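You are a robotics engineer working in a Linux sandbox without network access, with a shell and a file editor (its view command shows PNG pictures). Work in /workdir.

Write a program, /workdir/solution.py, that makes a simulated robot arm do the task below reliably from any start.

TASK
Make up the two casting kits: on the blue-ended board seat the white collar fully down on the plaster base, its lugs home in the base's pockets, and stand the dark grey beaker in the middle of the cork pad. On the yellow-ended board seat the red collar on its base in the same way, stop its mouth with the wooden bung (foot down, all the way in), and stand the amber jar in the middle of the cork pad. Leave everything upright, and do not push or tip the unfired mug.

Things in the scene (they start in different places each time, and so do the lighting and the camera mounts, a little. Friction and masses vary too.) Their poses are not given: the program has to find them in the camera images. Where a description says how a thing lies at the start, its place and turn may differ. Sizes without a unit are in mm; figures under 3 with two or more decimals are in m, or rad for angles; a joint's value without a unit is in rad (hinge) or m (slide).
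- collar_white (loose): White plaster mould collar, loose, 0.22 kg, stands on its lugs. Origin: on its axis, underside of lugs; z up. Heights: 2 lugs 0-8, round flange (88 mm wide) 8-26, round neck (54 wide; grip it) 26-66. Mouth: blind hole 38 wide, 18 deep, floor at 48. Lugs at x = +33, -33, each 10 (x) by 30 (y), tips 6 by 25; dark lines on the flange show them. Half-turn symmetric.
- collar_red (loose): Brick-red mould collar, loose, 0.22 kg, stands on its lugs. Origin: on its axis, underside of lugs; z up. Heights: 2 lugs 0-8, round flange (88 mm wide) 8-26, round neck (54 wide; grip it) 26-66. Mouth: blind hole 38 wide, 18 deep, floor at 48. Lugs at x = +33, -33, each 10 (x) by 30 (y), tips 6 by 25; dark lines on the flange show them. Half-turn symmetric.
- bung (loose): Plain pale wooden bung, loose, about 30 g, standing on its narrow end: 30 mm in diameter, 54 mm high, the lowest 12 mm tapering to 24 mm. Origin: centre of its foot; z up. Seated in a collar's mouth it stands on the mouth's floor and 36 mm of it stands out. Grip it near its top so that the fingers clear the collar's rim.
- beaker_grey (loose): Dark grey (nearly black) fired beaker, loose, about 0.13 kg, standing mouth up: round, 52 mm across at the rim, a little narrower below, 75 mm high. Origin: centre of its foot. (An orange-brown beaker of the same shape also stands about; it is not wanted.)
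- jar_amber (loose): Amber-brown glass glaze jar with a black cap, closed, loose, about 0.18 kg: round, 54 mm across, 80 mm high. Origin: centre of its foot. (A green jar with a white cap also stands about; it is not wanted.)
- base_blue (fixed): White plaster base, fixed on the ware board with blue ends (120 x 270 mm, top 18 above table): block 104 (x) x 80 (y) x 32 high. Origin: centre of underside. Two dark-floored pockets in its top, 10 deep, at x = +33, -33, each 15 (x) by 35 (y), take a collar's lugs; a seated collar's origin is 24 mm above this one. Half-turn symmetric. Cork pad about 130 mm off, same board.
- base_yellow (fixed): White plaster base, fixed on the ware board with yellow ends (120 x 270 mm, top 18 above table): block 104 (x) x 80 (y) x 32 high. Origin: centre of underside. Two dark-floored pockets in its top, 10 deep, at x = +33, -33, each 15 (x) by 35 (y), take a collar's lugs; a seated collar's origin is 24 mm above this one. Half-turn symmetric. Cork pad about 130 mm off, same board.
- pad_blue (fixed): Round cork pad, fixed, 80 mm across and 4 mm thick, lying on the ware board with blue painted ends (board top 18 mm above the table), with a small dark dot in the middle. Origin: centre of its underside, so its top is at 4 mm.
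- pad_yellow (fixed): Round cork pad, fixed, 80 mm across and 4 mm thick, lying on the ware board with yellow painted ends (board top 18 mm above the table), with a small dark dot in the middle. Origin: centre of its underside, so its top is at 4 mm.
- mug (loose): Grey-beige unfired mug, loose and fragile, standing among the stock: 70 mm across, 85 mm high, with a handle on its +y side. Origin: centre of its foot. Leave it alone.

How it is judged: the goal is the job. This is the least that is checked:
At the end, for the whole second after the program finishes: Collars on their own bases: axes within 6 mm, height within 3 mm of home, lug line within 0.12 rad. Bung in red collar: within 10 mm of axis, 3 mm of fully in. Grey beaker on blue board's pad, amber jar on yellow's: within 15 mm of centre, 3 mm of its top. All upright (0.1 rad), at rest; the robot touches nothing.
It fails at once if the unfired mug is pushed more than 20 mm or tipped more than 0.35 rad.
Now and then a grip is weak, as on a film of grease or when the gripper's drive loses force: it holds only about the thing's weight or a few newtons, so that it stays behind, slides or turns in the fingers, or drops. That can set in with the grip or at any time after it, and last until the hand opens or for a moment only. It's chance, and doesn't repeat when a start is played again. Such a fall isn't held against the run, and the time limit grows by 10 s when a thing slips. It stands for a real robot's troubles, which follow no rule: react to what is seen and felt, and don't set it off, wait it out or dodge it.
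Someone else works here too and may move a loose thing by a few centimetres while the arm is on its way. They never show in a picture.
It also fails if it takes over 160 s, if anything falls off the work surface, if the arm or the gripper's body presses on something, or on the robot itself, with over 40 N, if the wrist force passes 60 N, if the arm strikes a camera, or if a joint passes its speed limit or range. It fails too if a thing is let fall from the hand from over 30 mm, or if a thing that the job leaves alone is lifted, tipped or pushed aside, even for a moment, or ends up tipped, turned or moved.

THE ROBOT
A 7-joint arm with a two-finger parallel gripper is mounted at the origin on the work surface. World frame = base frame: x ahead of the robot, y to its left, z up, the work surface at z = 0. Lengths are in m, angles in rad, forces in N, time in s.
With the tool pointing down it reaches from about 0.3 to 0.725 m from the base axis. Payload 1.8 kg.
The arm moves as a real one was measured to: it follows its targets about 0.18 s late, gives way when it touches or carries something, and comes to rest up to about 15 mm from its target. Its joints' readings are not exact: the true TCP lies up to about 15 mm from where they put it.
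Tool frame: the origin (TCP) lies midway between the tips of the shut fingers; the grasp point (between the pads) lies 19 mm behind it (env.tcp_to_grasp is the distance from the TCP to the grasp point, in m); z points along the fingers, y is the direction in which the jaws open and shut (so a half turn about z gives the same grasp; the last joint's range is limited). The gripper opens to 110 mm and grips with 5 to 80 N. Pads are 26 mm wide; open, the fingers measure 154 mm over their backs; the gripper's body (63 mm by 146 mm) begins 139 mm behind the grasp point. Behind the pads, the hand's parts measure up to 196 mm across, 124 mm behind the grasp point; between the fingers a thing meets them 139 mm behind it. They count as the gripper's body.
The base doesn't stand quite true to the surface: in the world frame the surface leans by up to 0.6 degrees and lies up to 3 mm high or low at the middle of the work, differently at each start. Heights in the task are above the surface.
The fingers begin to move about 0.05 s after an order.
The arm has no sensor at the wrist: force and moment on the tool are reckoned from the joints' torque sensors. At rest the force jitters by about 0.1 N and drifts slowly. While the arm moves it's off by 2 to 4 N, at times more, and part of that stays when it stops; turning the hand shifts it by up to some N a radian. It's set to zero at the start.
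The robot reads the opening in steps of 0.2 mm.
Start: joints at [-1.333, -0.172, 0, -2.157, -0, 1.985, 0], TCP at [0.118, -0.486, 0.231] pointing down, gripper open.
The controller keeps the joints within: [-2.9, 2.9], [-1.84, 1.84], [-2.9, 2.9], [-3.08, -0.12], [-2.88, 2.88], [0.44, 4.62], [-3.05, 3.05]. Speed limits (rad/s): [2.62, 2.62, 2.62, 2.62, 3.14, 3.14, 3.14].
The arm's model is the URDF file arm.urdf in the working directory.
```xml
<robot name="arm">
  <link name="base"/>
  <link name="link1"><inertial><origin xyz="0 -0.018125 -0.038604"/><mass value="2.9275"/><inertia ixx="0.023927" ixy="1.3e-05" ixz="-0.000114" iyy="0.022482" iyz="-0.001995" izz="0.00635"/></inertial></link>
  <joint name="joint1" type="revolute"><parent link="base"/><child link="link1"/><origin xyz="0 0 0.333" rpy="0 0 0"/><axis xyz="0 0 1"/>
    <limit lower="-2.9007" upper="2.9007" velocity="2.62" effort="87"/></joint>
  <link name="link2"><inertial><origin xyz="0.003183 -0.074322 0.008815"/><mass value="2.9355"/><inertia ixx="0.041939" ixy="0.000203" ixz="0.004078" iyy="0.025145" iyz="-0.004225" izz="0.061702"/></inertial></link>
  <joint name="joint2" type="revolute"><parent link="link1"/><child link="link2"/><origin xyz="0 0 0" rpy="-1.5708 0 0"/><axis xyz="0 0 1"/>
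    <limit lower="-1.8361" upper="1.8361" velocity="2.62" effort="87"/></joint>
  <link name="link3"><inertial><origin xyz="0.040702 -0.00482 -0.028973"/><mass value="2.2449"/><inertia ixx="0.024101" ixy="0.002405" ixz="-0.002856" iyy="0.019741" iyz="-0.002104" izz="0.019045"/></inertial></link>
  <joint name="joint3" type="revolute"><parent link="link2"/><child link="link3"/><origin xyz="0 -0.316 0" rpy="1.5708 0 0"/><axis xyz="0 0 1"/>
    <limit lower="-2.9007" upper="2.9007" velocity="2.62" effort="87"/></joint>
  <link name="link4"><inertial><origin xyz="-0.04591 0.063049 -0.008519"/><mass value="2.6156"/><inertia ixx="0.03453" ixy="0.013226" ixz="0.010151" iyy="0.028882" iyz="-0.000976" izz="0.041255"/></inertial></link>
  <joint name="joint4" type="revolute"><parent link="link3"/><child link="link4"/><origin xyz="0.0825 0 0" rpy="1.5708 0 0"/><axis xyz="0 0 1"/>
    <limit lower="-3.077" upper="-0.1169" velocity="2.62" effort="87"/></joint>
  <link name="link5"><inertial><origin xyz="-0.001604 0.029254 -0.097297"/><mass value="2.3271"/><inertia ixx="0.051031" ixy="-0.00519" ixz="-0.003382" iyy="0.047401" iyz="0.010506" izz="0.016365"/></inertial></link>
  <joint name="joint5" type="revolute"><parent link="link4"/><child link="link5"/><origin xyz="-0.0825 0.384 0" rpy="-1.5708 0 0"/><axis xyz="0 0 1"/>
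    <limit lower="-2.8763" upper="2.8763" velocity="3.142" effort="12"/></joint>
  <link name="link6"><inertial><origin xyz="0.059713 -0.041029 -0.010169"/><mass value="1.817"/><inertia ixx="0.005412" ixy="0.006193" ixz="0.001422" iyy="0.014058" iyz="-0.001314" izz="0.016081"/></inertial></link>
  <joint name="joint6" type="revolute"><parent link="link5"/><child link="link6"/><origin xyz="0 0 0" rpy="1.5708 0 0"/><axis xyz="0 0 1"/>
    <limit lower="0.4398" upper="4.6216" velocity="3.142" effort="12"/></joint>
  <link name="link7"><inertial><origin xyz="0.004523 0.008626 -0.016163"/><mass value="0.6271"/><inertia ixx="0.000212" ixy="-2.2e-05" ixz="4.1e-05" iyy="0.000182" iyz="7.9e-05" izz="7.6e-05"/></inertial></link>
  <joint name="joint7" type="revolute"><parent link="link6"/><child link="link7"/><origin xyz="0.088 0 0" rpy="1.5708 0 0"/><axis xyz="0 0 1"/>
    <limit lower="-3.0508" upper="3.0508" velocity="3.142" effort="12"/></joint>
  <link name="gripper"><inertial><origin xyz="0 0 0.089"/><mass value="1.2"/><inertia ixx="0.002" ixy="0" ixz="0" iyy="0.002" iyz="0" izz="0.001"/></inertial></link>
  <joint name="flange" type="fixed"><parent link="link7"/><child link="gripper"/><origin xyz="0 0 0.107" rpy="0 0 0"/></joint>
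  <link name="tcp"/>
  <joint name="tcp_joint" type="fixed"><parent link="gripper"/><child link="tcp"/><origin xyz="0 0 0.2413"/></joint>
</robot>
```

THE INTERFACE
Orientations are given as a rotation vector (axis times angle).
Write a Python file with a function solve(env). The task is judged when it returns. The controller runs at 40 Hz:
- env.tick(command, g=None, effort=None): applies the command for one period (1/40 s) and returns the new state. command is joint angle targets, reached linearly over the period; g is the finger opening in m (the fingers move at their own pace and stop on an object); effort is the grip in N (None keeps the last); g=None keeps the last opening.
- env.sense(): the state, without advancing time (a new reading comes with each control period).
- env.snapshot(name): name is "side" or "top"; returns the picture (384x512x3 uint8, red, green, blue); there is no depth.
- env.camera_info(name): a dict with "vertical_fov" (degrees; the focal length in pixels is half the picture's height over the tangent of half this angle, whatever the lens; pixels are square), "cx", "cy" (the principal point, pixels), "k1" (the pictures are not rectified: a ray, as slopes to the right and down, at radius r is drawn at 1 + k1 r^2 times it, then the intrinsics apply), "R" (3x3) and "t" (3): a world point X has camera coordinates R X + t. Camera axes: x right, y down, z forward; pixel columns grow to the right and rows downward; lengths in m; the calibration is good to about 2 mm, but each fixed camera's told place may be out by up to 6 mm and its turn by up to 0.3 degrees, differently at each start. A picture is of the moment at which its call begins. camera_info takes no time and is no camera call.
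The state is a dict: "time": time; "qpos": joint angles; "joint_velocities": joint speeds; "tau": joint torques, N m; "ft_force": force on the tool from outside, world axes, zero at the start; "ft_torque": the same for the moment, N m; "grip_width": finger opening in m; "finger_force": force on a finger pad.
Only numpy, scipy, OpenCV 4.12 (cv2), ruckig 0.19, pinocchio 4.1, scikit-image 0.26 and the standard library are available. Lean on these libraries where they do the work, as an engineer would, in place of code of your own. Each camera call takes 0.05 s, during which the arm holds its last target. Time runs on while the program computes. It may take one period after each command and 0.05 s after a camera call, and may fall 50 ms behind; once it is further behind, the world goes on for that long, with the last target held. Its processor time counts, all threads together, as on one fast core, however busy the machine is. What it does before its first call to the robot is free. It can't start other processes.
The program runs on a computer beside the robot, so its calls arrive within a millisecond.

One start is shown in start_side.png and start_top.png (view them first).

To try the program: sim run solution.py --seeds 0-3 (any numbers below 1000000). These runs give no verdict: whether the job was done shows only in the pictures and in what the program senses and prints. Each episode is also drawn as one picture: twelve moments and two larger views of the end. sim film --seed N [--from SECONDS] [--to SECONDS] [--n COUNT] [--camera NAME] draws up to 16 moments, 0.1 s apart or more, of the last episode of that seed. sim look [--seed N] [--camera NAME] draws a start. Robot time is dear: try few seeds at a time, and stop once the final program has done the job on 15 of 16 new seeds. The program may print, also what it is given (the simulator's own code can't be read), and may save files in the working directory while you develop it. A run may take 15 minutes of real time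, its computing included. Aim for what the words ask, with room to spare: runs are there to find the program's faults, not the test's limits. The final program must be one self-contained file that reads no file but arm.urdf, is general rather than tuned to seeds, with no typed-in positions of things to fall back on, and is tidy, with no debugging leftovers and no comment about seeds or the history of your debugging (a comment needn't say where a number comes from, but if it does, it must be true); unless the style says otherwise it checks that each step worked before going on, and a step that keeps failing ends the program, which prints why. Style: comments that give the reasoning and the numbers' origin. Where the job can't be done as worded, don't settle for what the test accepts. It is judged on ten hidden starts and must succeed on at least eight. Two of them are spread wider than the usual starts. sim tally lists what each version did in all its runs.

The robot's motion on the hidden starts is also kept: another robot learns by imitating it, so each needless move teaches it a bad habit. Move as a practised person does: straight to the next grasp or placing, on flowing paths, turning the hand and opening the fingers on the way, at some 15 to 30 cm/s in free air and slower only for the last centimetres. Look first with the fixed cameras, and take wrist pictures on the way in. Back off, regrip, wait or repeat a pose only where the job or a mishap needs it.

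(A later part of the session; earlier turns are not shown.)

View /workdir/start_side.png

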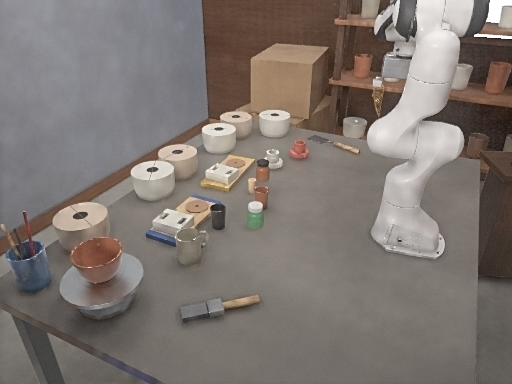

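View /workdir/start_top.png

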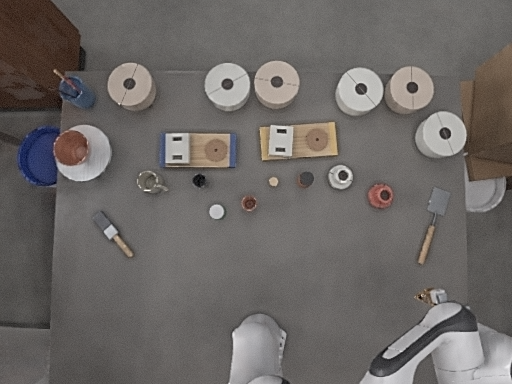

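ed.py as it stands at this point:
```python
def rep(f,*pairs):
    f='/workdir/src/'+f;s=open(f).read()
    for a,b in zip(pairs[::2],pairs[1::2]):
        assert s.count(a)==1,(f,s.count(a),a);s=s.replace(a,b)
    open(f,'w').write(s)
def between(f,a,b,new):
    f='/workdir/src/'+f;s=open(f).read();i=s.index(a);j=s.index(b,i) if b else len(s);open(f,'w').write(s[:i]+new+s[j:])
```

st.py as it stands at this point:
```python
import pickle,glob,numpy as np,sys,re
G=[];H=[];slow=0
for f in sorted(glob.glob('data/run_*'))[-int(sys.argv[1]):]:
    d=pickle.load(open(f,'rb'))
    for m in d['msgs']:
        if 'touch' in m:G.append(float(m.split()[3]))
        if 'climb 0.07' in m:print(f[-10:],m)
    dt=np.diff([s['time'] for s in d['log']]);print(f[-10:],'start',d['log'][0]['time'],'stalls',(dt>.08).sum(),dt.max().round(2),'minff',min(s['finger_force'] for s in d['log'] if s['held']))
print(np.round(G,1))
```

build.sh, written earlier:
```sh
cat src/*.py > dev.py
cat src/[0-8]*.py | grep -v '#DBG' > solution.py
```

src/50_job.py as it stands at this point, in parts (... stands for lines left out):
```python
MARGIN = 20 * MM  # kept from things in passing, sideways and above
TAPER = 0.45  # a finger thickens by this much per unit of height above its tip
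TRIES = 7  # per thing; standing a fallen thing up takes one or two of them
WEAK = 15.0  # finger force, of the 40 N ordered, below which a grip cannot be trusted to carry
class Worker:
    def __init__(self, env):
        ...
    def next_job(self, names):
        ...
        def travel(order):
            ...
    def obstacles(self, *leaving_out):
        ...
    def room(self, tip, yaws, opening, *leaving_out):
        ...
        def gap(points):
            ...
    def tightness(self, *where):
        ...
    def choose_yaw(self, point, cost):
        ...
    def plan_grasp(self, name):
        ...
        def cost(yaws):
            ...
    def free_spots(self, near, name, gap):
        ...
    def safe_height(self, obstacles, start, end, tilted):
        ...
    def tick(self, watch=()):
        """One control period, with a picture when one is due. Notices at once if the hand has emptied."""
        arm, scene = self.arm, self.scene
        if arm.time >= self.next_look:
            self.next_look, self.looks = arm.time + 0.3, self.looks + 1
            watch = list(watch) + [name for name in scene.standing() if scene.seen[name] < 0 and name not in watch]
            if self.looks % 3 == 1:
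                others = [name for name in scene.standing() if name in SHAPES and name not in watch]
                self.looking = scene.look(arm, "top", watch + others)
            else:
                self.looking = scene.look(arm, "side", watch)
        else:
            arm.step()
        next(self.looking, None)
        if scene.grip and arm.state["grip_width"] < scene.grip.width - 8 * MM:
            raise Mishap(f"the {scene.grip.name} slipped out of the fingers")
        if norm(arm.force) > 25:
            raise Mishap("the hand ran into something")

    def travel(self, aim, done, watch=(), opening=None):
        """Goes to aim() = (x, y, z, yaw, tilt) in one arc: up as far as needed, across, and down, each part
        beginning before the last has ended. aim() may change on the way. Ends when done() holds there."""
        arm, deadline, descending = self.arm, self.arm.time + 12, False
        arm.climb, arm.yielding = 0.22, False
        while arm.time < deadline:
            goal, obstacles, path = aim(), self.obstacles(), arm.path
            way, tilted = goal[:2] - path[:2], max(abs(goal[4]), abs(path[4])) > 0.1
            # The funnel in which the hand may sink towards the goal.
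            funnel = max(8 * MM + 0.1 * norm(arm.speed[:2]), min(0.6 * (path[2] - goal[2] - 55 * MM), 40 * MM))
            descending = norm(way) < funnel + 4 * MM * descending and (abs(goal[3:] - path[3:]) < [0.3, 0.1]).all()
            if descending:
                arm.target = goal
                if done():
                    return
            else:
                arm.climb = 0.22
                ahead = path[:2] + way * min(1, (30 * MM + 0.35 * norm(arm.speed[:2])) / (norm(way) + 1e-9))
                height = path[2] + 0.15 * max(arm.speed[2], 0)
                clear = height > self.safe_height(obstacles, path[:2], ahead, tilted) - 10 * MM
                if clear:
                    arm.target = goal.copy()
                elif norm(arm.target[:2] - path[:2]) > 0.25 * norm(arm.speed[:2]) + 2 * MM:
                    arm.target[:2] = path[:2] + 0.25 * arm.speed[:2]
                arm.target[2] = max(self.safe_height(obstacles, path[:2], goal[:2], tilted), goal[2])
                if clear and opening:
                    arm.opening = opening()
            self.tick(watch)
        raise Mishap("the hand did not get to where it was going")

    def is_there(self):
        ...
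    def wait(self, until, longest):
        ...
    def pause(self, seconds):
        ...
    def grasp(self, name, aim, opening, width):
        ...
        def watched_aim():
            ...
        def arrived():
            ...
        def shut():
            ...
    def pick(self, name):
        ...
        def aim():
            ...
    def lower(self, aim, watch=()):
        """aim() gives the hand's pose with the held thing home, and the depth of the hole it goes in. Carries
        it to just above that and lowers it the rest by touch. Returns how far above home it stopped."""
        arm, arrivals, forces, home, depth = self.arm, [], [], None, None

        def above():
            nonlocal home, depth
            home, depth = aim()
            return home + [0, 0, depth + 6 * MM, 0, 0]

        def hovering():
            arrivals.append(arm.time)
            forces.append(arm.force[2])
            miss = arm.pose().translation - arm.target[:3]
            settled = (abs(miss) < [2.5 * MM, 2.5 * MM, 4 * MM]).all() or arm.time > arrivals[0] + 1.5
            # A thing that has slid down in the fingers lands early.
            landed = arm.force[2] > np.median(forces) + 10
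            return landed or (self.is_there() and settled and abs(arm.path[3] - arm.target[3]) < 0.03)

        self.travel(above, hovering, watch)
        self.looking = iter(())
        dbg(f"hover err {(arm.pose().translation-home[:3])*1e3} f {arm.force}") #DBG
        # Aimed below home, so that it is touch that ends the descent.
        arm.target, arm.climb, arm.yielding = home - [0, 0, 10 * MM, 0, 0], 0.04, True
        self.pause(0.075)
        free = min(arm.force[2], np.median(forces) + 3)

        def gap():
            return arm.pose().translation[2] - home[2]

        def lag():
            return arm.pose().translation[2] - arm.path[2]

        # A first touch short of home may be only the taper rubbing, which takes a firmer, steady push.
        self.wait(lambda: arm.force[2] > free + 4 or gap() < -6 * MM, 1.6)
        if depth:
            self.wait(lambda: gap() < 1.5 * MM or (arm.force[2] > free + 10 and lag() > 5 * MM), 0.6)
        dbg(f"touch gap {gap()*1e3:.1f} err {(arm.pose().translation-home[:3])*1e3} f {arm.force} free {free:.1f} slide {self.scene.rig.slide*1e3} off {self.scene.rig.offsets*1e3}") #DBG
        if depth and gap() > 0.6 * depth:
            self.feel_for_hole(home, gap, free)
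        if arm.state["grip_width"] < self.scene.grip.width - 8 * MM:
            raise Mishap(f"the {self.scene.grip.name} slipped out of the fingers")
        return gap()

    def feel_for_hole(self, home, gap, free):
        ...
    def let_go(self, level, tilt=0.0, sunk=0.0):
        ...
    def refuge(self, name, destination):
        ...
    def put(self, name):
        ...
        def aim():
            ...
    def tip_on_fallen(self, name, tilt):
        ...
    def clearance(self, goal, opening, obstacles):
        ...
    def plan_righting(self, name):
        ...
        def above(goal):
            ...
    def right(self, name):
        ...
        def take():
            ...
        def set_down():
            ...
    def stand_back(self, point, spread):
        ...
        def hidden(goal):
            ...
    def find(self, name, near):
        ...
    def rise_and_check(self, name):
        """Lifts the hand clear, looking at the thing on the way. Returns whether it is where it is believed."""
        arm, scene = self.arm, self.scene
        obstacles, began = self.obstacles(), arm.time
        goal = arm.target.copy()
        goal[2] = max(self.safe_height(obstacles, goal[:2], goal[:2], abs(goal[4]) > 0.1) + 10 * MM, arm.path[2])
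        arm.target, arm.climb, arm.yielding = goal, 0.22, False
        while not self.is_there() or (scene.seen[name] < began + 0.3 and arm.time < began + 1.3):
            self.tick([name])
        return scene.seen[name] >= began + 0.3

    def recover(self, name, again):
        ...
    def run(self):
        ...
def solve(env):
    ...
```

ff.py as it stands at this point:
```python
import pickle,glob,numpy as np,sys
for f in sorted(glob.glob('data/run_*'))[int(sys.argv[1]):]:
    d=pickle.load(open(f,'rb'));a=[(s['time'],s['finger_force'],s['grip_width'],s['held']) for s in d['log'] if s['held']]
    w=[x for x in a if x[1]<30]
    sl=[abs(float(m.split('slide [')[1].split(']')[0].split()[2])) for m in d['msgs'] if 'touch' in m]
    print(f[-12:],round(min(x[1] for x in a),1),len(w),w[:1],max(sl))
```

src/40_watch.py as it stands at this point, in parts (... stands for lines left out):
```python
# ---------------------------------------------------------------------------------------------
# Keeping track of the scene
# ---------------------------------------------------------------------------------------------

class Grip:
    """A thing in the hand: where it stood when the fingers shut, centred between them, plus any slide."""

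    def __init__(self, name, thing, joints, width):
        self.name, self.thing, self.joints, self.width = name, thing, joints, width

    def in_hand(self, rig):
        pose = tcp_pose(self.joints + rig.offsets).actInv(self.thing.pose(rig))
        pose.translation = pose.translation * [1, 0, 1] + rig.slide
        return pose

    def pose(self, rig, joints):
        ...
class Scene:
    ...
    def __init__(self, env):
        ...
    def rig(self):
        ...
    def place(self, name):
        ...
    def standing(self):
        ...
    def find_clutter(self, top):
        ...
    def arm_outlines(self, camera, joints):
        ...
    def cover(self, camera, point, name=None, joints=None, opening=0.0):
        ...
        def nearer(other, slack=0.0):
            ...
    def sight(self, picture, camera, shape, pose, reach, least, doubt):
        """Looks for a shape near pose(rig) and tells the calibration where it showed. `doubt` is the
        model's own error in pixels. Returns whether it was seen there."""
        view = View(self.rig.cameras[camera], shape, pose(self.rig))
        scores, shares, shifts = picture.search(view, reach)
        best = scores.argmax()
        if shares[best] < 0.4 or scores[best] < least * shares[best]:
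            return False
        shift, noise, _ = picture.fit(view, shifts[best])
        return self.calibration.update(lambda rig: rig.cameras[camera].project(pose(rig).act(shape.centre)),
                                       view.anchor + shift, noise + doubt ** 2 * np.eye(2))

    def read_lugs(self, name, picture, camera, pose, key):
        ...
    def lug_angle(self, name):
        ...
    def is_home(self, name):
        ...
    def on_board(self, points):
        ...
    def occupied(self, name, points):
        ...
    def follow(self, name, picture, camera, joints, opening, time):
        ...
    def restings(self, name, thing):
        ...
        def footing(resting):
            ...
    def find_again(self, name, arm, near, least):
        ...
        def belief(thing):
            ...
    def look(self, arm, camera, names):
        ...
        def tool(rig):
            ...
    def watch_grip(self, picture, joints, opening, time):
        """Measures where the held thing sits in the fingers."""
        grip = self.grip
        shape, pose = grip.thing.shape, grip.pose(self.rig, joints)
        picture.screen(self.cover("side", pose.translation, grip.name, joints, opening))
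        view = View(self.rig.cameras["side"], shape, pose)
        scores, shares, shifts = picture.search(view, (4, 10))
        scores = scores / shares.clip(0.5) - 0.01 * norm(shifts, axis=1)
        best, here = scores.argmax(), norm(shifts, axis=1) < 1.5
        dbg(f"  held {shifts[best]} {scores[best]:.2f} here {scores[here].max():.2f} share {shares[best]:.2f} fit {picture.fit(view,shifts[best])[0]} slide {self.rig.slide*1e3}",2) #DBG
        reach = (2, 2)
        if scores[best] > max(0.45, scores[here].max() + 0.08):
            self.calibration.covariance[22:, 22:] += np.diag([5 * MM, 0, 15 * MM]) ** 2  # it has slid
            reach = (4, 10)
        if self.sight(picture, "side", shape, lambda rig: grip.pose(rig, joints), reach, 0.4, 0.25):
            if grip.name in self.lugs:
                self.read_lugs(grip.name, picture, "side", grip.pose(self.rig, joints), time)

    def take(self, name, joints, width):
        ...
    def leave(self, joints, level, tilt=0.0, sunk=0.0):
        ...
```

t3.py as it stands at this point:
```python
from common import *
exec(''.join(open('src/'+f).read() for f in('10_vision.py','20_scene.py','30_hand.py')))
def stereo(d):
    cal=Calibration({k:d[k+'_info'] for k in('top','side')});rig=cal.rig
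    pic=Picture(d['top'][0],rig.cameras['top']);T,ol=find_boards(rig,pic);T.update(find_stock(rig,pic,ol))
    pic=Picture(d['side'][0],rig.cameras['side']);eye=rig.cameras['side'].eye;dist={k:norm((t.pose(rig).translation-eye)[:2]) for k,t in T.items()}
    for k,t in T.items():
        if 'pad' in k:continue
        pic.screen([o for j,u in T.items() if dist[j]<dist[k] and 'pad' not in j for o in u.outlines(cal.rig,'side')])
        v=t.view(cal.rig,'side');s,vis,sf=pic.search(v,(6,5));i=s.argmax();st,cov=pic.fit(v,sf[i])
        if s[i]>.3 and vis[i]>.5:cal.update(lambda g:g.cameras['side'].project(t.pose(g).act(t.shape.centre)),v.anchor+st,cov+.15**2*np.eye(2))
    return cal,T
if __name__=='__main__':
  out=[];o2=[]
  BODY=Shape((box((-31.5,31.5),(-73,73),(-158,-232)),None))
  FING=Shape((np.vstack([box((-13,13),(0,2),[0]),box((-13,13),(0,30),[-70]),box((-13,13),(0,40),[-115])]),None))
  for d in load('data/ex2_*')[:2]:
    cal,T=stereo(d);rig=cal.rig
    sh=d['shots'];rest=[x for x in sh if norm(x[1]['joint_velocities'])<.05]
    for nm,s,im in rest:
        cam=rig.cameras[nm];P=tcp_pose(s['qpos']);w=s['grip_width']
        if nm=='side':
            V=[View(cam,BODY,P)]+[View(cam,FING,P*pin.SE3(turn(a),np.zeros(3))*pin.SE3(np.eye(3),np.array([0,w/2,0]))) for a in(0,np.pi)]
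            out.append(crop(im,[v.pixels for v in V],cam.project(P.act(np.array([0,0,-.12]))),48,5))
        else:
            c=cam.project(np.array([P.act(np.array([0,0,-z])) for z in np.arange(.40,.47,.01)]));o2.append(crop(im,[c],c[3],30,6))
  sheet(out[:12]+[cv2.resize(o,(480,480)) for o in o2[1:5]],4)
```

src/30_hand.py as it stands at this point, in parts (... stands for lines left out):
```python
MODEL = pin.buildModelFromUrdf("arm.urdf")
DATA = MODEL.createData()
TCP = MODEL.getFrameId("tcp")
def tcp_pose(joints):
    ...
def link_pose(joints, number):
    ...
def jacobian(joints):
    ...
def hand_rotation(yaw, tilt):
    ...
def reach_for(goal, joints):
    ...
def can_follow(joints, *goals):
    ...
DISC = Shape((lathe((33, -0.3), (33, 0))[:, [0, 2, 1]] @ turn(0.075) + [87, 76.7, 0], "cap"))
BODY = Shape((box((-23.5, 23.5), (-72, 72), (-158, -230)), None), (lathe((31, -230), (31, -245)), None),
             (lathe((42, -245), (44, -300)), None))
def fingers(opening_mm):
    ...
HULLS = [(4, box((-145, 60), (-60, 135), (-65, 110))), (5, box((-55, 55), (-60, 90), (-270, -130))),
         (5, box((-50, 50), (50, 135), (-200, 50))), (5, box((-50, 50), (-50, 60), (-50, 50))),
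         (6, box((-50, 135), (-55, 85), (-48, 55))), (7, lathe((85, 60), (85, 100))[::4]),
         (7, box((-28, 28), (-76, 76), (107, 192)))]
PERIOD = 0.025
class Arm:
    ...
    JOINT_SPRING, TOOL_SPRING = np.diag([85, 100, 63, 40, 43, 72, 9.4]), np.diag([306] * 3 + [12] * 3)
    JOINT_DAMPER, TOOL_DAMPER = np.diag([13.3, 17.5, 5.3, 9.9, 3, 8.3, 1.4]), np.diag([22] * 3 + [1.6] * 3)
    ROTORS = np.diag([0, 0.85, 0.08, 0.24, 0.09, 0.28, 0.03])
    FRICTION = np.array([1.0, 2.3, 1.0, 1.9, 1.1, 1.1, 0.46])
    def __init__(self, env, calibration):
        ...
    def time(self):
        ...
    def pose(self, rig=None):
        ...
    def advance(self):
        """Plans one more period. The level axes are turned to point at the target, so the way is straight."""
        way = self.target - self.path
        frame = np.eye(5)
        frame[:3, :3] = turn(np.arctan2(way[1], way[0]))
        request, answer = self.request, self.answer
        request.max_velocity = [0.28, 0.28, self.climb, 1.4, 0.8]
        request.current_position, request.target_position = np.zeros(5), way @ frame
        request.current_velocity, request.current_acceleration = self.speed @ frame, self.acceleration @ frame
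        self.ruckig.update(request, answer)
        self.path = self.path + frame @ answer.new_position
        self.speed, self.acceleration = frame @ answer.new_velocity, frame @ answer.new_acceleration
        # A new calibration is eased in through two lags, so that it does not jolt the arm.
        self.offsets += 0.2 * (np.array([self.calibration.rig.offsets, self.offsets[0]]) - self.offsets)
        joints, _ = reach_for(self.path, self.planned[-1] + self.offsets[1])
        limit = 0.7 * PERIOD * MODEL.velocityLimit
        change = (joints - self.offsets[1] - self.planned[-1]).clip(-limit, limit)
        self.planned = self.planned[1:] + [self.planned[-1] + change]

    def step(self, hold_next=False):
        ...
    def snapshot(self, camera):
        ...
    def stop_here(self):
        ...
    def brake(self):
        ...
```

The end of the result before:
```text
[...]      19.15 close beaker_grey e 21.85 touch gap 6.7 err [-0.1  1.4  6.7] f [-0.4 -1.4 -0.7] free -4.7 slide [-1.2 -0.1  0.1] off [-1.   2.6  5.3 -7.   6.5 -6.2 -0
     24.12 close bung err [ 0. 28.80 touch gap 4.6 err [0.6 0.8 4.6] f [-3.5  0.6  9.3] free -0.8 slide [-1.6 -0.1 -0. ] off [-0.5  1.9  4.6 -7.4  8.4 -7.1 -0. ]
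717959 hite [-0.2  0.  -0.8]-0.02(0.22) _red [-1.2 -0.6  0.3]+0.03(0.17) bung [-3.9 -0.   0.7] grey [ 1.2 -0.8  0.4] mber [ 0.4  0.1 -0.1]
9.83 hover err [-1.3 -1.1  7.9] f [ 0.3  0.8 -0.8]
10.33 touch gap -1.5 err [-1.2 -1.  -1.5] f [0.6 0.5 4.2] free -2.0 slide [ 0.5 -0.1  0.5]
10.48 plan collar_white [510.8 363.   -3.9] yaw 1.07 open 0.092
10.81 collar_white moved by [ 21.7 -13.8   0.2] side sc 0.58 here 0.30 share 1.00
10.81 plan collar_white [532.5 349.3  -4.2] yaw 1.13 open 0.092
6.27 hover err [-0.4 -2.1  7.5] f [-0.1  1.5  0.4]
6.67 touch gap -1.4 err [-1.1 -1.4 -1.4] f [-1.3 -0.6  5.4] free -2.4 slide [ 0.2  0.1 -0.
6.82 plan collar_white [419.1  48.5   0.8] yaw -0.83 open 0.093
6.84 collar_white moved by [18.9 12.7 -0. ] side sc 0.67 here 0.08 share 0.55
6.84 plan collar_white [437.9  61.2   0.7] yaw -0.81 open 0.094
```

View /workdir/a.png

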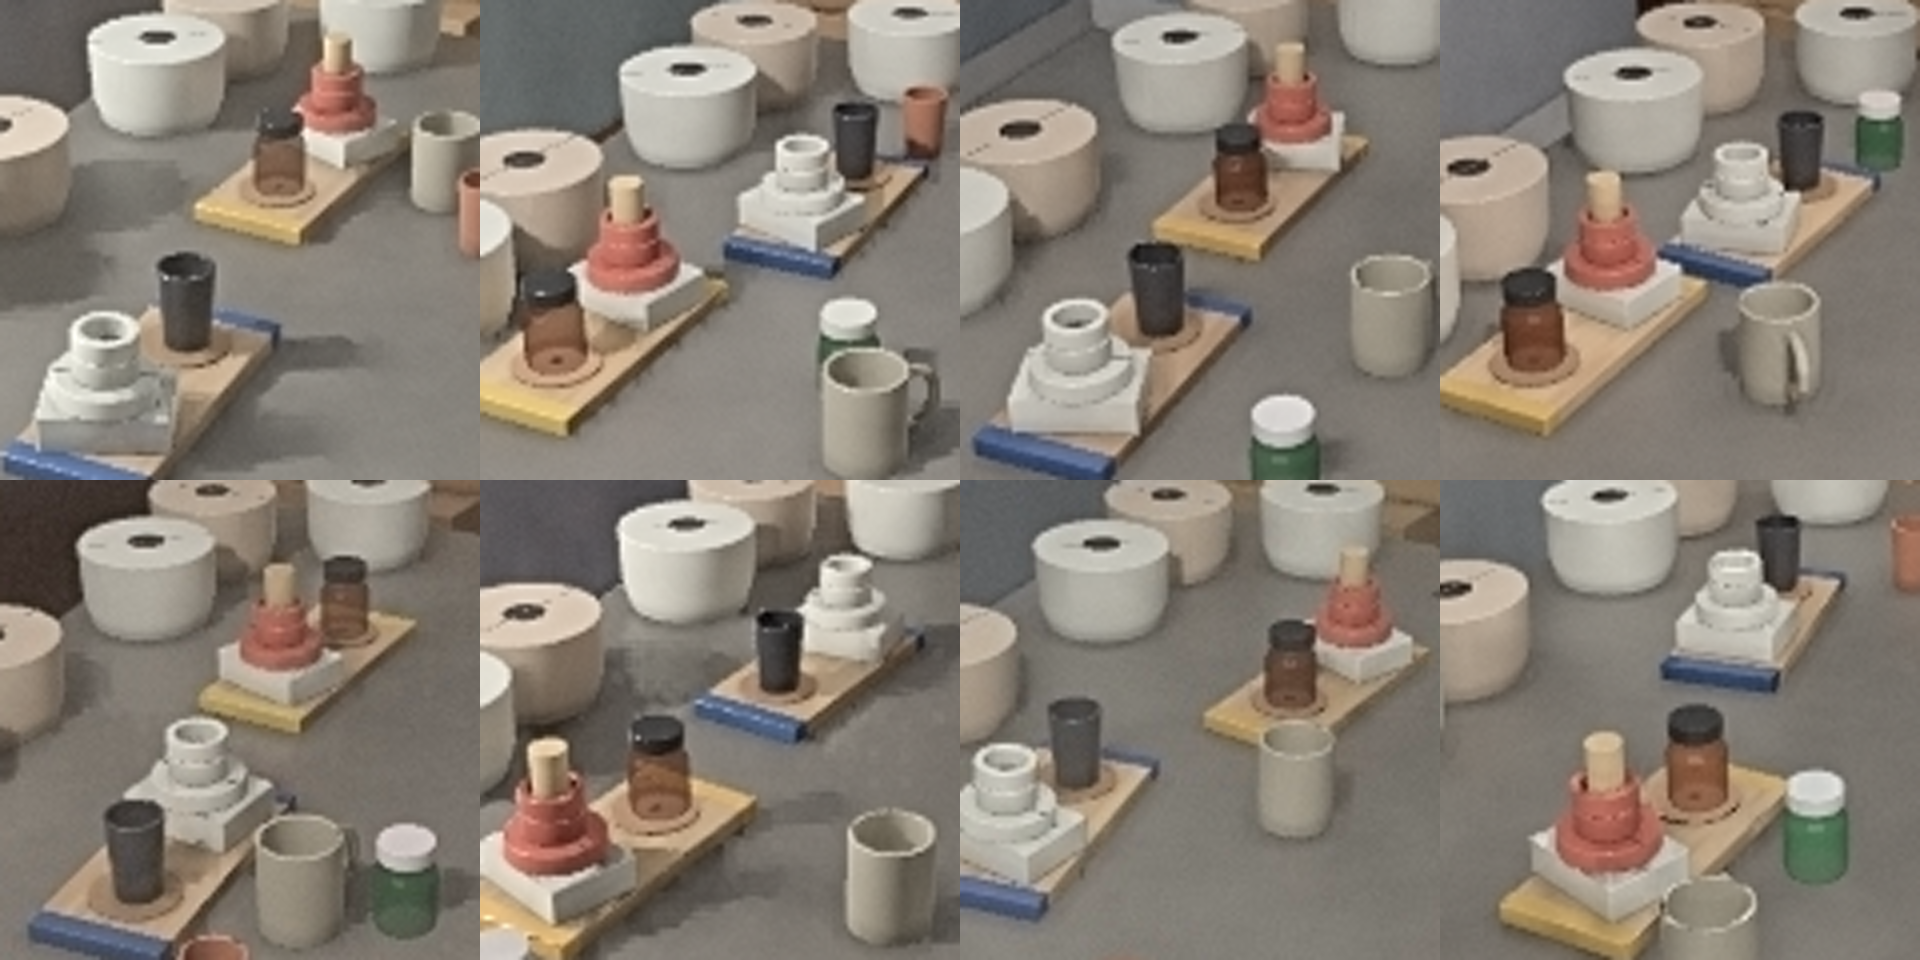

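```bash
cd /workdir; python3 - <<'E'
from ed import *
between('50_job.py','        def lag():','        dbg(f"touch','''        def stopped():
            """A light touch will do at home. Short of it, it may be the force reading's wander or a taper
            rubbing, so it takes a firmer push that also holds the hand back."""
            push, lag = arm.force[2] - free, arm.pose().translation[2] - arm.path[2]
            return (push > 4 and gap() < 1.5 * MM) or (push > (10 if depth else 6) and lag > 5 * MM) or gap() < -6 * MM

        self.wait(stopped, 1.6)
''')
E
cat > pl.py <<'E'
from t3 import *
import sys
rows=[]
for f in sorted(glob.glob('data/run_*'))[-int(sys.argv[1]):][:int(sys.argv[2])]:
    d=pickle.load(open(f,'rb'));T=float([m for m in d['msgs'] if 'DONE' in m][0].split()[0]);L=[s for s in d['log'] if s['time']<=T]
    t=np.array([s['time'] for s in L]);P=np.array([tcp_pose(s['qpos']).translation for s in L]);V=np.array([jacobian(s['qpos'])@s['joint_velocities'] for s in L])
    im=np.full((420,1900,3),255,np.uint8);pl=lambda x,y,c:cv2.polylines(im,[np.c_[x,y].astype(np.int32)],False,c,1,cv2.LINE_AA)
    for y in(0,.1,.2,.3):pl([0,1400],[400-y*1000]*2,(220,220,220))
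    X=t*1400/33;pl(X,400-P[:,2]*1000,(0,0,255));pl(X,400-norm(V[:,:3],axis=1)*1000,(255,0,0));pl(X,400-np.array([s['grip_width'] for s in L])*500,(0,160,0));pl(X,60-np.array([s['path'][3] for s in L])*25,(0,0,0))
    pl(1650-P[:,1]*480,420-P[:,0]*550,(0,0,0));rows.append(im)
sheet(rows,1)
E
python3 pl.py 8 4
```

View /workdir/a.png

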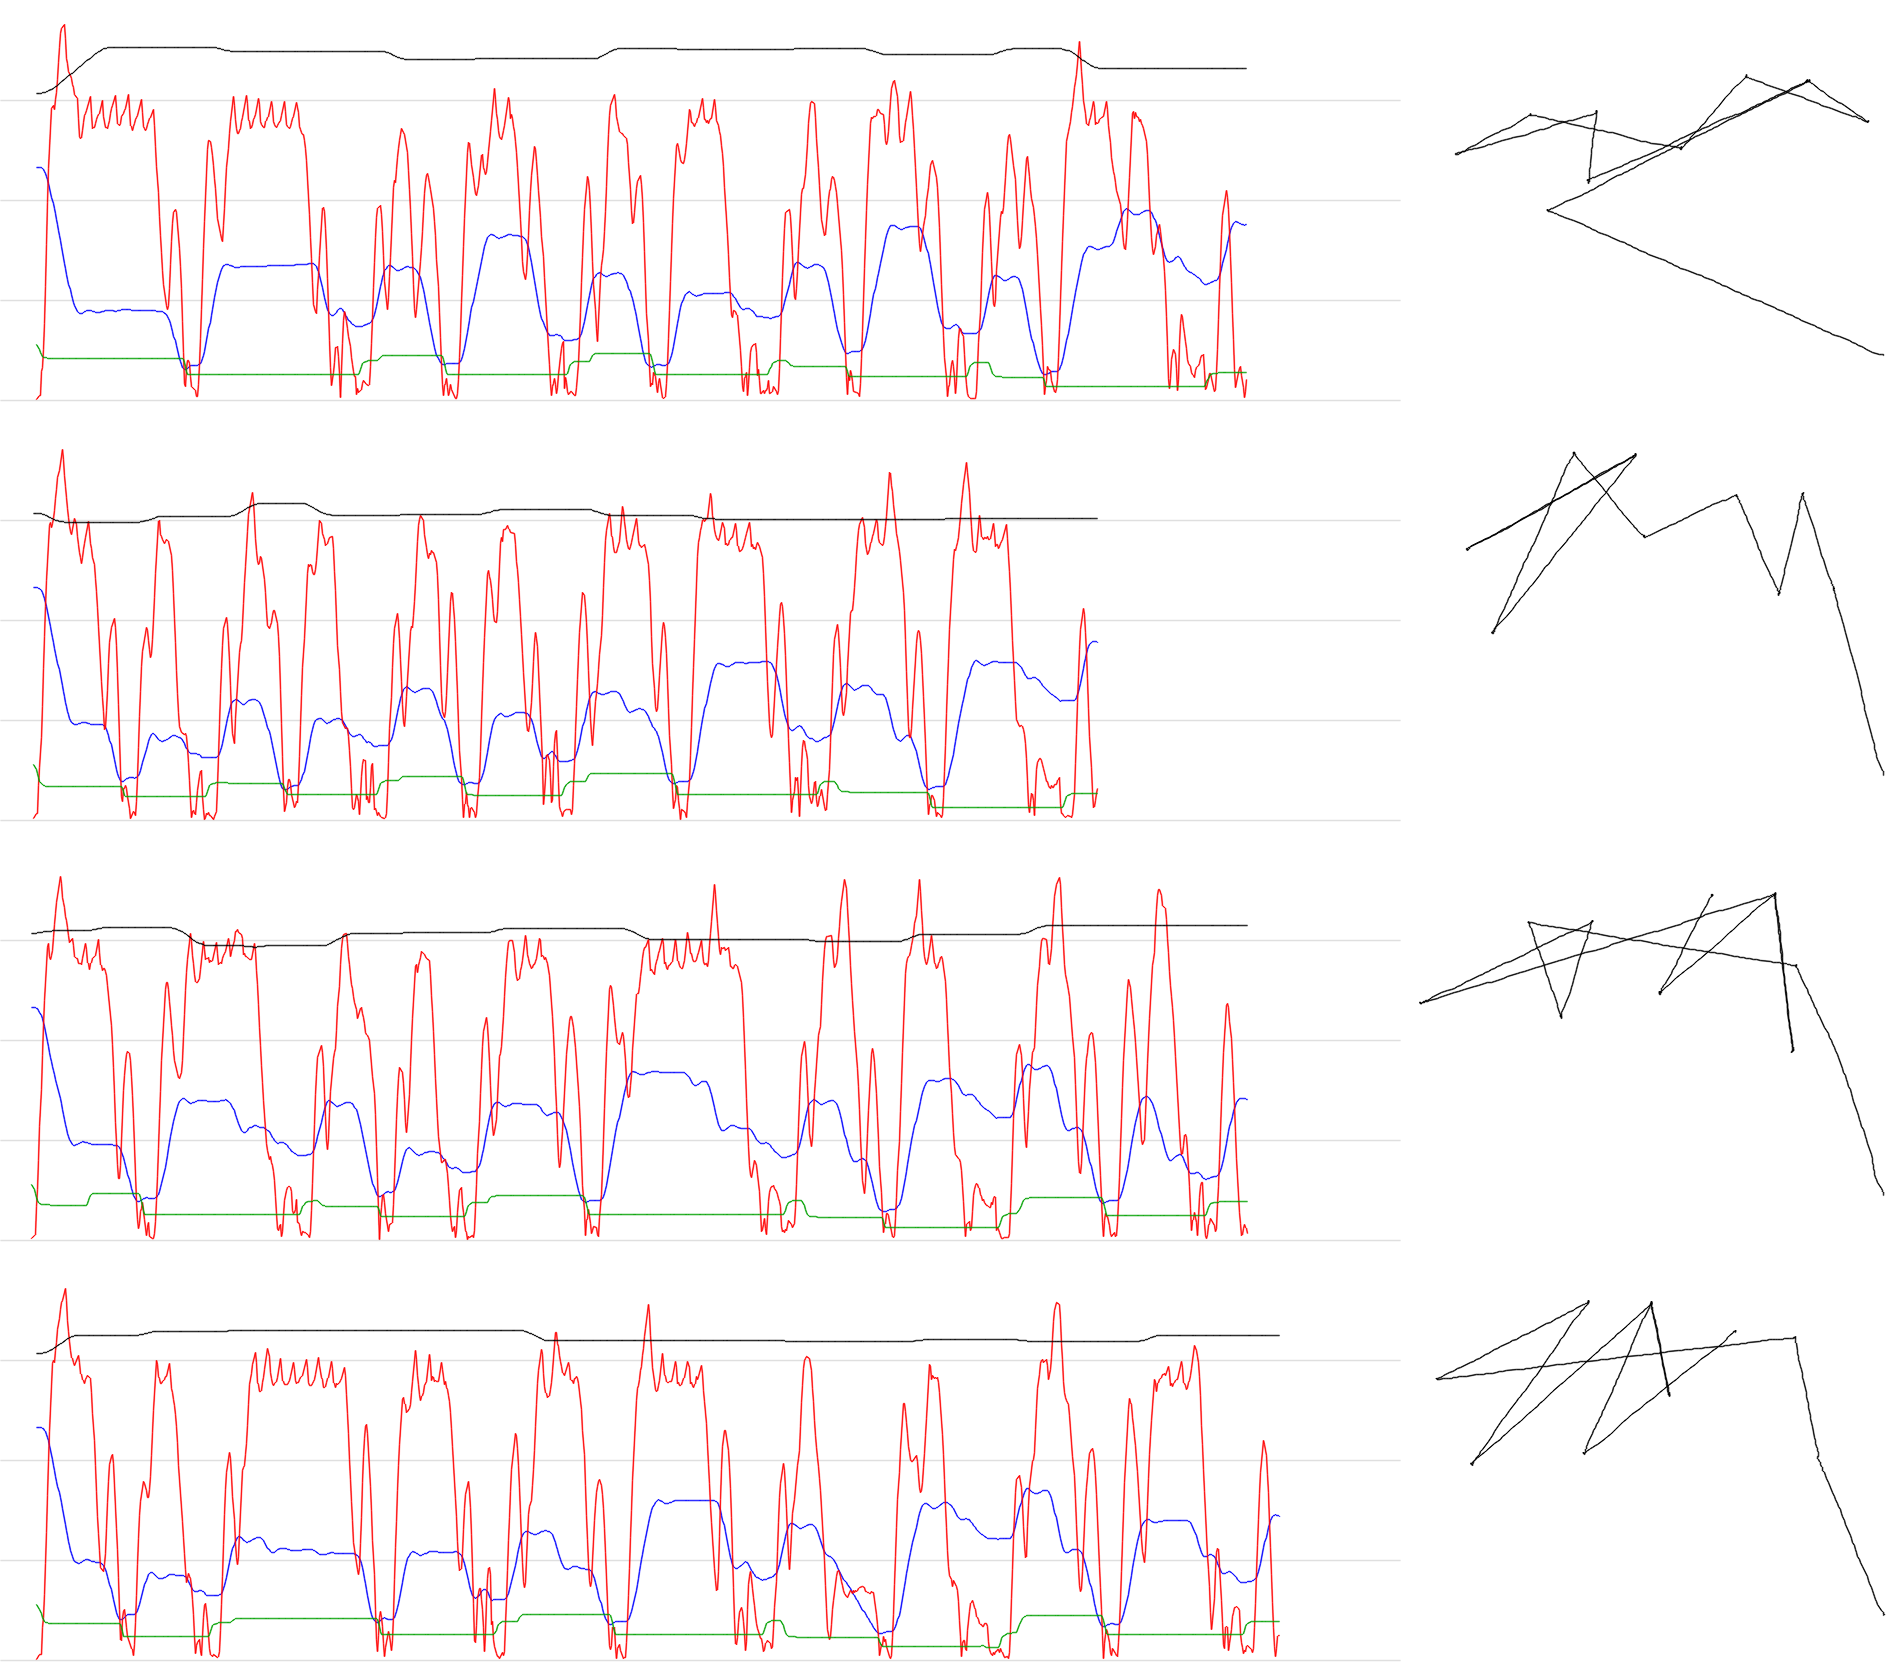

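```bash
cd /workdir; python3 - <<'E'
import pickle,glob
d=pickle.load(open(glob.glob('/workdir/data/run_*752715.pkl')[0],'rb'));print(*[m[:130] for m in d['msgs'] if 24<float(m.split()[0])<29],sep='\n')
import numpy as np
print('slide jumps')
for f in sorted(glob.glob('/workdir/data/run_*'))[-26:]:
    d=pickle.load(open(f,'rb'))
    if any('FAULT' in m for m in d['msgs']):continue
    for m in d['msgs']:
        if 'held' in m:
            a=m.replace('[',' ').replace(']',' ').split()
            if float(a[4])>max(.45,float(a[6])+.08):print(f[-10:],m,[s['held'] for s in d['log'] if s['time']>=float(a[0])-.01][0])
E
```

```text
24.52 close bung err [ 0.2 -0.5  2.9] seen 24.18 climb 0.2 f 2.3
24.75 shut w 27.0 ff 40.0 err [ 1.5 -0.1 -0.1]
25.07   held [0 0] 0.21 here 0.21 share 0.22 fit [-0.2 -0.2] slide [0. 0. 0.]
25.38   held [0 0] 0.47 here 0.47 share 0.41 fit [-0.3 -0.8] slide [0. 0. 0.]
26.00   held [0 4] 0.66 here 0.54 share 0.63 fit [-0.4  4.7] slide [ 0.5  0.  -0.7]
26.32   held [ 0 10] 0.26 here -0.21 share 1.00 fit [ 0.5 10.9] slide [ 1.9  0.  34.4]
26.95   held [ 0 -8] 0.56 here 0.16 share 0.55 fit [ 0.4 -8. ] slide [ 1.8  0.  34.3]
27.25   held [-1  0] 0.55 here 0.55 share 0.54 fit [-0.2  0.2] slide [ 0.8  0.  -0. ]
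27.48 hover err [ 1.7  0.5 26.1] f [ 2.4  0.6 -2.1]
28.35 touch gap 1.2 err [-0.1  1.   1.2] f [ 0.5  1.5 -0.8] free -3.0 slide [1.3 0.  0.7] off [  1.4   4.4   3.  -10.5   5.3  -3.8
slide jumps
752715.pkl 26.00   held [0 4] 0.66 here 0.54 share 0.63 fit [-0.4  4.7] slide [ 0.5  0.  -0.7] bung
752715.pkl 26.95   held [ 0 -8] 0.56 here 0.16 share 0.55 fit [ 0.4 -8. ] slide [ 1.8  0.  34.3] bung
```

```bash
cd /workdir; python3 - <<'E'
from ed import *
rep('40_watch.py','''        shift, noise, _ = picture.fit(view, shifts[best])
        return self''','''        return self.measure(picture, camera, shape, pose, view, shifts[best], doubt)

    def measure(self, picture, camera, shape, pose, view, start, doubt):
        shift, noise, _ = picture.fit(view, start)
        return self''','''thing, joints, width
''','''thing, joints, width
        self.weakened, self.odd_shift = False, None
''')
between('40_watch.py','        scores, shares, shifts = picture.search(view, (4, 10))','    def take(','''        scores, shares, shifts = picture.search(view, (4, 8))
        scores = scores / shares.clip(0.5) - 0.01 * norm(shifts, axis=1)
        scores[shifts[:, 1] < -1 - self.rig.slide[2] / (4 * MM)] = -1  # it cannot have slid upwards
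        best, stay = scores.argmax(), np.where(norm(shifts, axis=1) < 1.5, scores, -np.inf).argmax()
        dbg(f"  held {shifts[best]} {scores[best]:.2f} here {scores[stay]:.2f} share {shares[best]:.2f} slide {self.rig.slide*1e3}",2) #DBG
        # The background can mimic a slide once; it is believed if it was also felt, or is seen twice running.
        odd = scores[best] > max(0.45, scores[stay] + 0.08)
        again = odd and grip.odd_shift is not None and norm(shifts[best] - grip.odd_shift) < 2.5
        grip.odd_shift = shifts[best] if odd else None
        if grip.weakened or again:
            self.calibration.covariance[22:, 22:] += np.diag([3 * MM, 0, 10 * MM]) ** 2
        elif odd:
            return
        best = best if odd else stay
        if shares[best] > 0.4 and scores[best] > 0.4 and self.measure(
                picture, "side", shape, lambda rig: grip.pose(rig, joints), view, shifts[best], 0.25):
            grip.weakened = False
            if grip.name in self.lugs:
                self.read_lugs(grip.name, picture, "side", grip.pose(self.rig, joints), time)

''')
rep('50_job.py','''        next(self.looking, None)
''','''        next(self.looking, None)
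        if scene.grip and arm.state["finger_force"] < WEAK:
            scene.grip.weakened = True
''','''        arm.target, arm.climb, arm.yielding = home - [0, 0, 10 * MM, 0, 0], 0.04, True''','''        # Should a slide have been misjudged, the hand must be able to go as low as it would without it.
        beyond = 6 * MM + max(self.scene.rig.slide[2], 0)
        arm.target, arm.climb, arm.yielding = home - [0, 0, beyond + 4 * MM, 0, 0], 0.04, True''','lag > 5 * MM) or gap() < -6 * MM','lag > 5 * MM) or gap() < -beyond','self.wait(stopped, 1.6)','self.wait(stopped, 2.5)',
'8 * MM + 0.1 * norm(arm.speed[:2])','8 * MM + 0.16 * norm(arm.speed[:2])','path[2] + 0.15 * max','path[2] + 0.21 * max',
'''                arm.climb = 0.22
                ahead''','''                ahead''','''                if clear and opening:''','''                # Up briskly; but down, while still on the way, in a glide.
                arm.climb = 0.2 if arm.target[2] > path[2] else 0.09
                if clear and opening:''','''                arm.target = goal
                if done''','''                arm.target, arm.climb = goal, 0.2
                if done''','        arm.climb, arm.yielding = 0.22, False\n        while arm.time < deadline','        arm.yielding = False\n        while arm.time < deadline','goal, 0.22, False','goal, 0.2, False')
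rep('30_hand.py','[0.28, 0.28, self.climb','[0.26, 0.26, self.climb')
E
sh build.sh; sim run dev.py --seeds 74-81 | cut -c1-250 | grep -v -e drawn -e file -e printed -e END; python3 ev.py 8; python3 st.py 8; python3 pl.py 8 3
```

View /workdir/a.png

```text
seed 74: ran (34.16 s, 0.73 s of it while the program computed)
  peaks (forces smoothed over 0.04 s; joint_speed as a share of its limit): {'wrist_N': 11.25, 'joint_speed': 0.56}
    5.42 beaker_grey moved by [-15.9 -40.7   0.4] top sc 0.74 here 0.63 share 0.64
    11.55 beaker_grey moved by [17.  41.1 -0.4] side sc 0.94 here 0.09 share 1.00
    29.57 DONE
seed 75: ran (30.82 s, 1.1 s of it while the program computed)
  peaks (forces smoothed over 0.04 s; joint_speed as a share of its limit): {'wrist_N': 11.97, 'joint_speed': 0.59}; upsets: ['collar_white was moved 33 mm at 2.2 s']
    2.24 collar_white moved by [ 29.6 -15.3  -0.1] side sc 0.80 here 0.27 share 1.00
    27.47 DONE
seed 76: ran (31.27 s, 1.04 s of it while the program computed)
  peaks (forces smoothed over 0.04 s; joint_speed as a share of its limit): {'wrist_N': 11.64, 'joint_speed': 0.56}; upsets: ['collar_white was moved 20 mm at 4.0 s']
    7.51 collar_white moved by [16.1 12.2  0. ] top sc 0.88 here 0.52 share 1.00
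    27.86 DONE
seed 77: ran (33.98 s, 1.0 s of it while the program computed)
  peaks (forces smoothed over 0.04 s; joint_speed as a share of its limit): {'wrist_N': 10.78, 'joint_speed': 0.54}
    13.32 beaker_grey moved by [ -4.2 -39.3   0.2] top sc 0.73 here 0.64 share 0.59
    14.39 beaker_grey moved by [ 3.5 39.7 -0.2] top sc 0.68 here 0.50 share 1.00
    29.22 DONE
seed 78: ran (31.96 s, 0.98 s of it while the program computed)
  peaks (forces smoothed over 0.04 s; joint_speed as a share of its limit): {'wrist_N': 12.35, 'joint_speed': 0.49}; upsets: ['collar_white was moved 18 mm at 2.0 s']
    3.81 collar_white moved by [-13.5 -11.5  -0.1] top sc 0.96 here 0.63 share 0.89
    28.18 DONE
seed 79: ran (32.48 s, 0.86 s of it while the program computed)
  peaks (forces smoothed over 0.04 s; joint_speed as a share of its limit): {'wrist_N': 10.76, 'joint_speed': 0.54}; upsets: ['collar_white was moved 28 mm at 1.9 s']
    2.00 collar_white moved by [ 12.6 -22.9   0.2] side sc 0.80 here 0.57 share 1.00
    28.07 DONE
seed 80: ran (31.46 s, 0.98 s of it while the program computed)
  peaks (forces smoothed over 0.04 s; joint_speed as a share of its limit): {'wrist_N': 8.77, 'joint_speed': 0.58}; upsets: ['collar_white was moved 27 mm at 2.3 s']
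    2.93 collar_white moved by [-0.9 25.9  0.1] top sc 1.02 here 0.32 share 0.68
    17.11 weak 8.3 refuge [441.2 213.6  -1.6] 0.0 from [441.2 213.6  26.7]
    18.6 s: the grip on the bung went weak; set it down to take it afresh
    27.81 DONE
seed 81: ran (30.68 s, 0.76 s of it while the program computed)
  peaks (forces smoothed over 0.04 s; joint_speed as a share of its limit): {'wrist_N': 10.33, 'joint_speed': 0.58}
    0.83 collar_red moved by [ 5.  21.  -0.1] top sc 0.83 here 0.53 share 1.00
    27.56 DONE
8 run
404418 hite [-1.5  2.7  2.4]-0.02(0.22) _red [-1.4  5.7  3. ]+0.12(0.12) bung [2.7 4.1 1.8] grey [-0.4  0.  -0.4] mber [ 1.   0.8 -1.3]
     3.67 close collar_white e 6.42 touch gap 3.7 err [-0.1  1.   3.7] f [-1.   0.8  9.4] free -1.8 slide [ 1.1  0.1 -0.2] off [ 2.8  4.7  4.3 -9.6  0.6 -3.3  0.
143409 hite [-0.5  0.7 -0.7]+0.02(0.30) _red [-0.6  0.5 -0.1]-0.05(0.27) bung [-2.2  3.3  0.6] grey [-1.3  2.8  1.1] mber [ 0.4 -0.2 -0.5]
828411 hite [-0.   0.7 -0.1]+0.02(0.28) _red [ 1.1 -0.1 -0.9]-0.03(0.17) bung [ 1.7 -0.6 -0.5] grey [ 0.5 -0.6  0.1] mber [-0.3  1.6  0.3]
269500 hite [-1.3  1.   0.5]-0.03(0.23) _red [-0.5  0.3  0.2]+0.00(0.14) bung [-0.6  0.3  0.7] grey [-0.3  1.5  0.8] mber [-1.   1.6 -0.2]
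648704 hite [-0.2  0.2 -0.8]+0.05(0.21) _red [-3.5  3.   1.3]+0.09(0.15) bung [-4.   4.  -0.4] grey [-0.2  2.9 -1. ] mber [-0.   1.4 -0.9]
664812 hite [-0.3  0.  -1.1]+0.02(0.34) _red [-2.3  0.8 -0.4]+0.02(0.16) bung [-4.8 -0.7 -0.1] grey [ 2.  -0.5 -0.2] mber [-0.2  0.7 -0.2]
     23.51 close jar_amber err 26.86 touch gap 3.1 err [0.6 0.3 3.1] f [-7.5 -0.   7.5] free 1.2 slide [-0.6  0.1 -0.2] off [ 1.6  1.7  4.  -8.4  4.7 -3.7 -0.1]
493403 hite [ 1.2  2.8 -0.1]-0.09(0.03) _red [-0.5  0.7  0.8]+0.02(0.10) bung [-1.4  2.5  0.6] grey [ 0.5  0.3 -0.9] mber [-1.7  1.6 -0.1]
109629 hite [0.1 1.9 0.7]+0.07(0.19) _red [-0.7  0.8  1.3]+0.05(0.07) bung [-1.9  1.   0.2] grey [0.3 0.3 0.5] mber [-1.6  0.8  0.1]
404418.pkl start 1.0167 stalls 1 0.12 minff 39.98300429526722
143409.pkl start 1.0083 stalls 0 0.08 minff 39.97016980563785
828411.pkl start 0.9667 stalls 0 0.08 minff 34.63192380108177
269500.pkl start 0.75 stalls 0 0.08 minff 22.60133825338471
648704.pkl start 0.775 stalls 0 0.08 minff 39.9656062579993
664812.pkl start 1.0083 stalls 0 0.08 minff 18.677630808015238
493403.pkl start 0.7583 stalls 0 0.08 minff 39.98747109970736
109629.pkl 18.93 close bung err [ 2.6  0.9 -3.9] seen -inf climb 0.07 f 0.3
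109629.pkl start 1.0083 stalls 0 0.08 minff 5.717252088070381
[ 3.7 -0.1  2.7  0.2  1.6  0.7  0.7 -0.2 -0.2  1.3  1.1 -0.7 -0.4  0.1
  0.7 -0.2  0.9  1.1  0.2  0.4 -0.1  1.2  0.1 -0.3 -0.5  1.3  1.1  1.
 -4.6  3.1  0.5  1.4  1.8  1.3  1.2  0.4  1.6  1.5 -6.3  1.5 -0.7]
```

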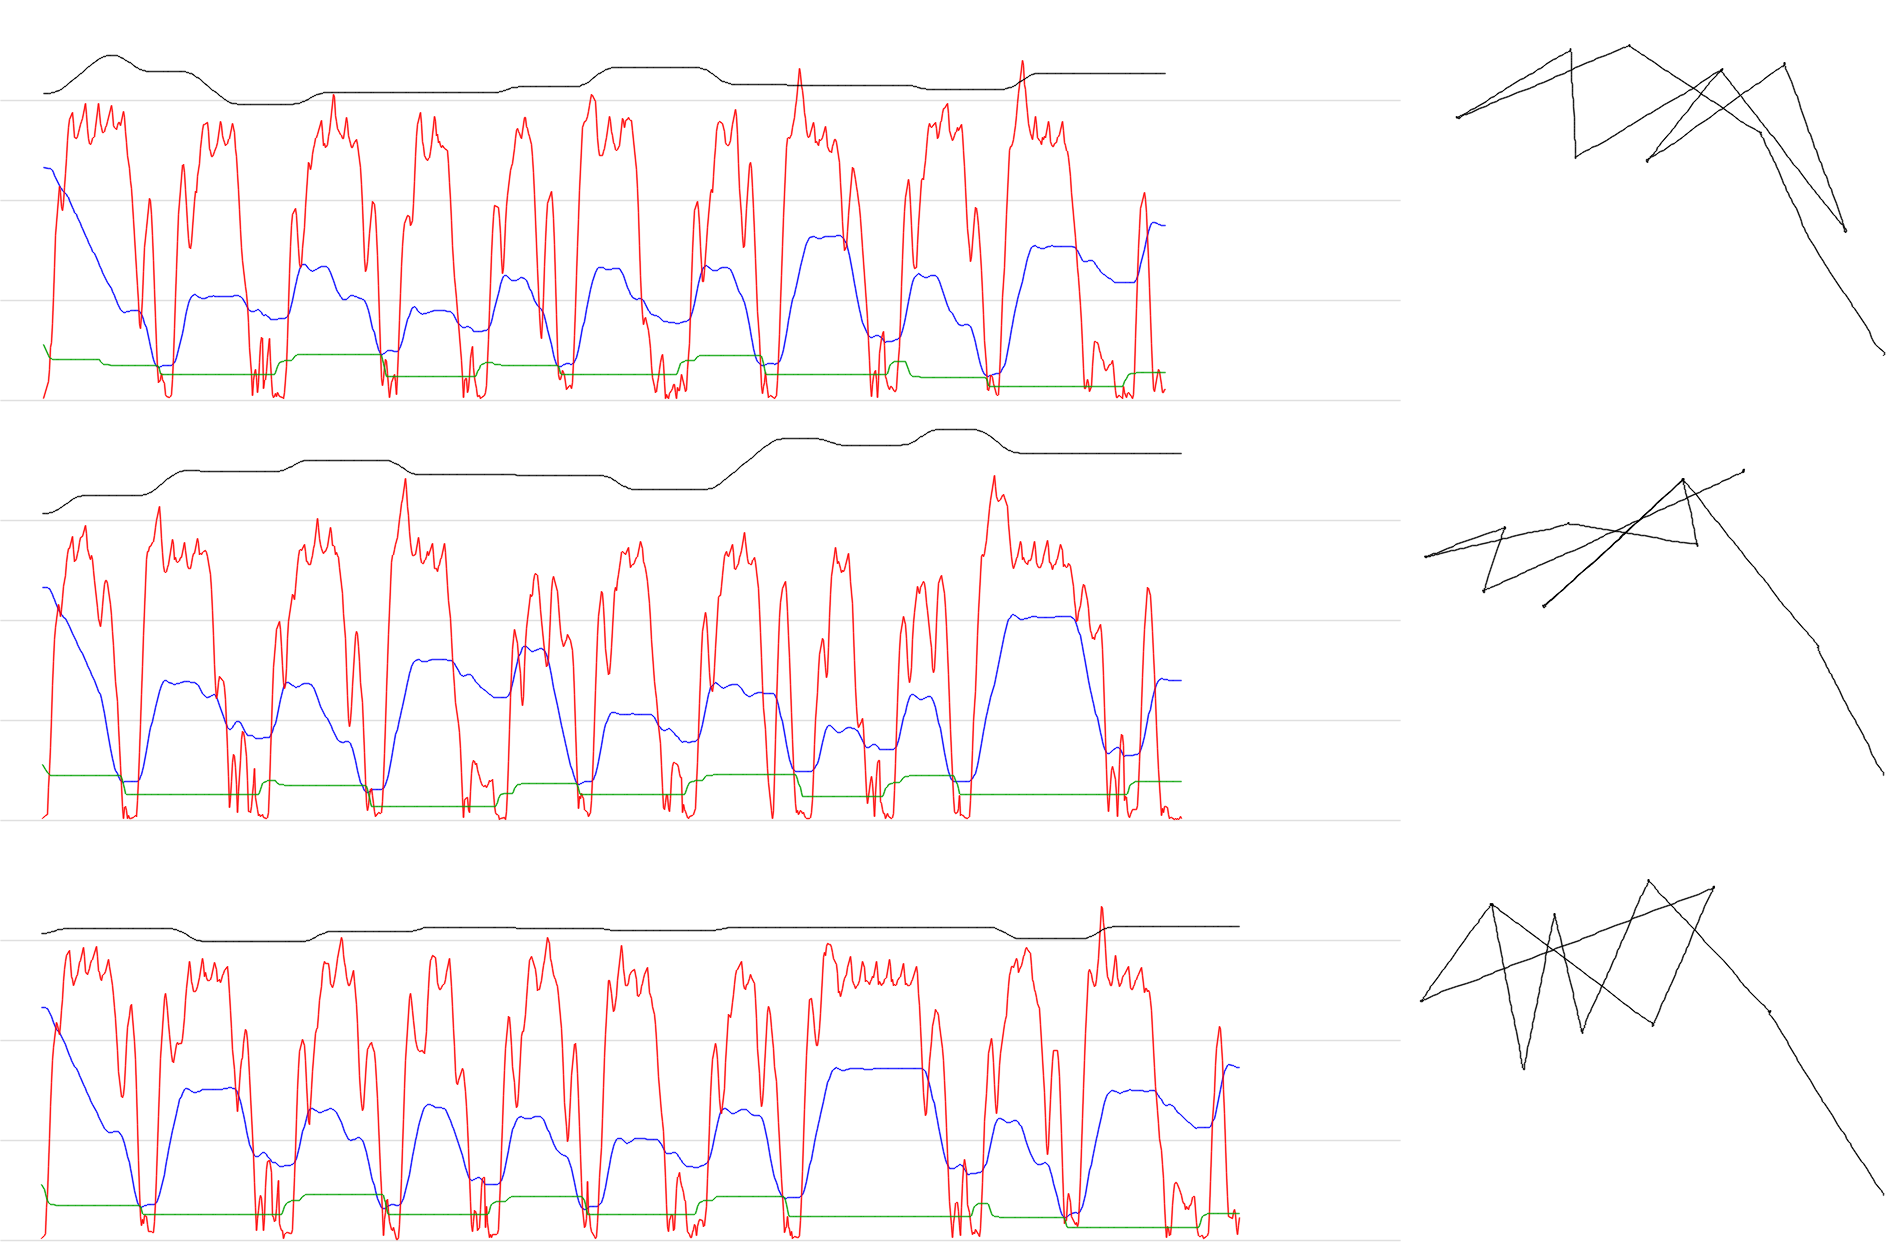

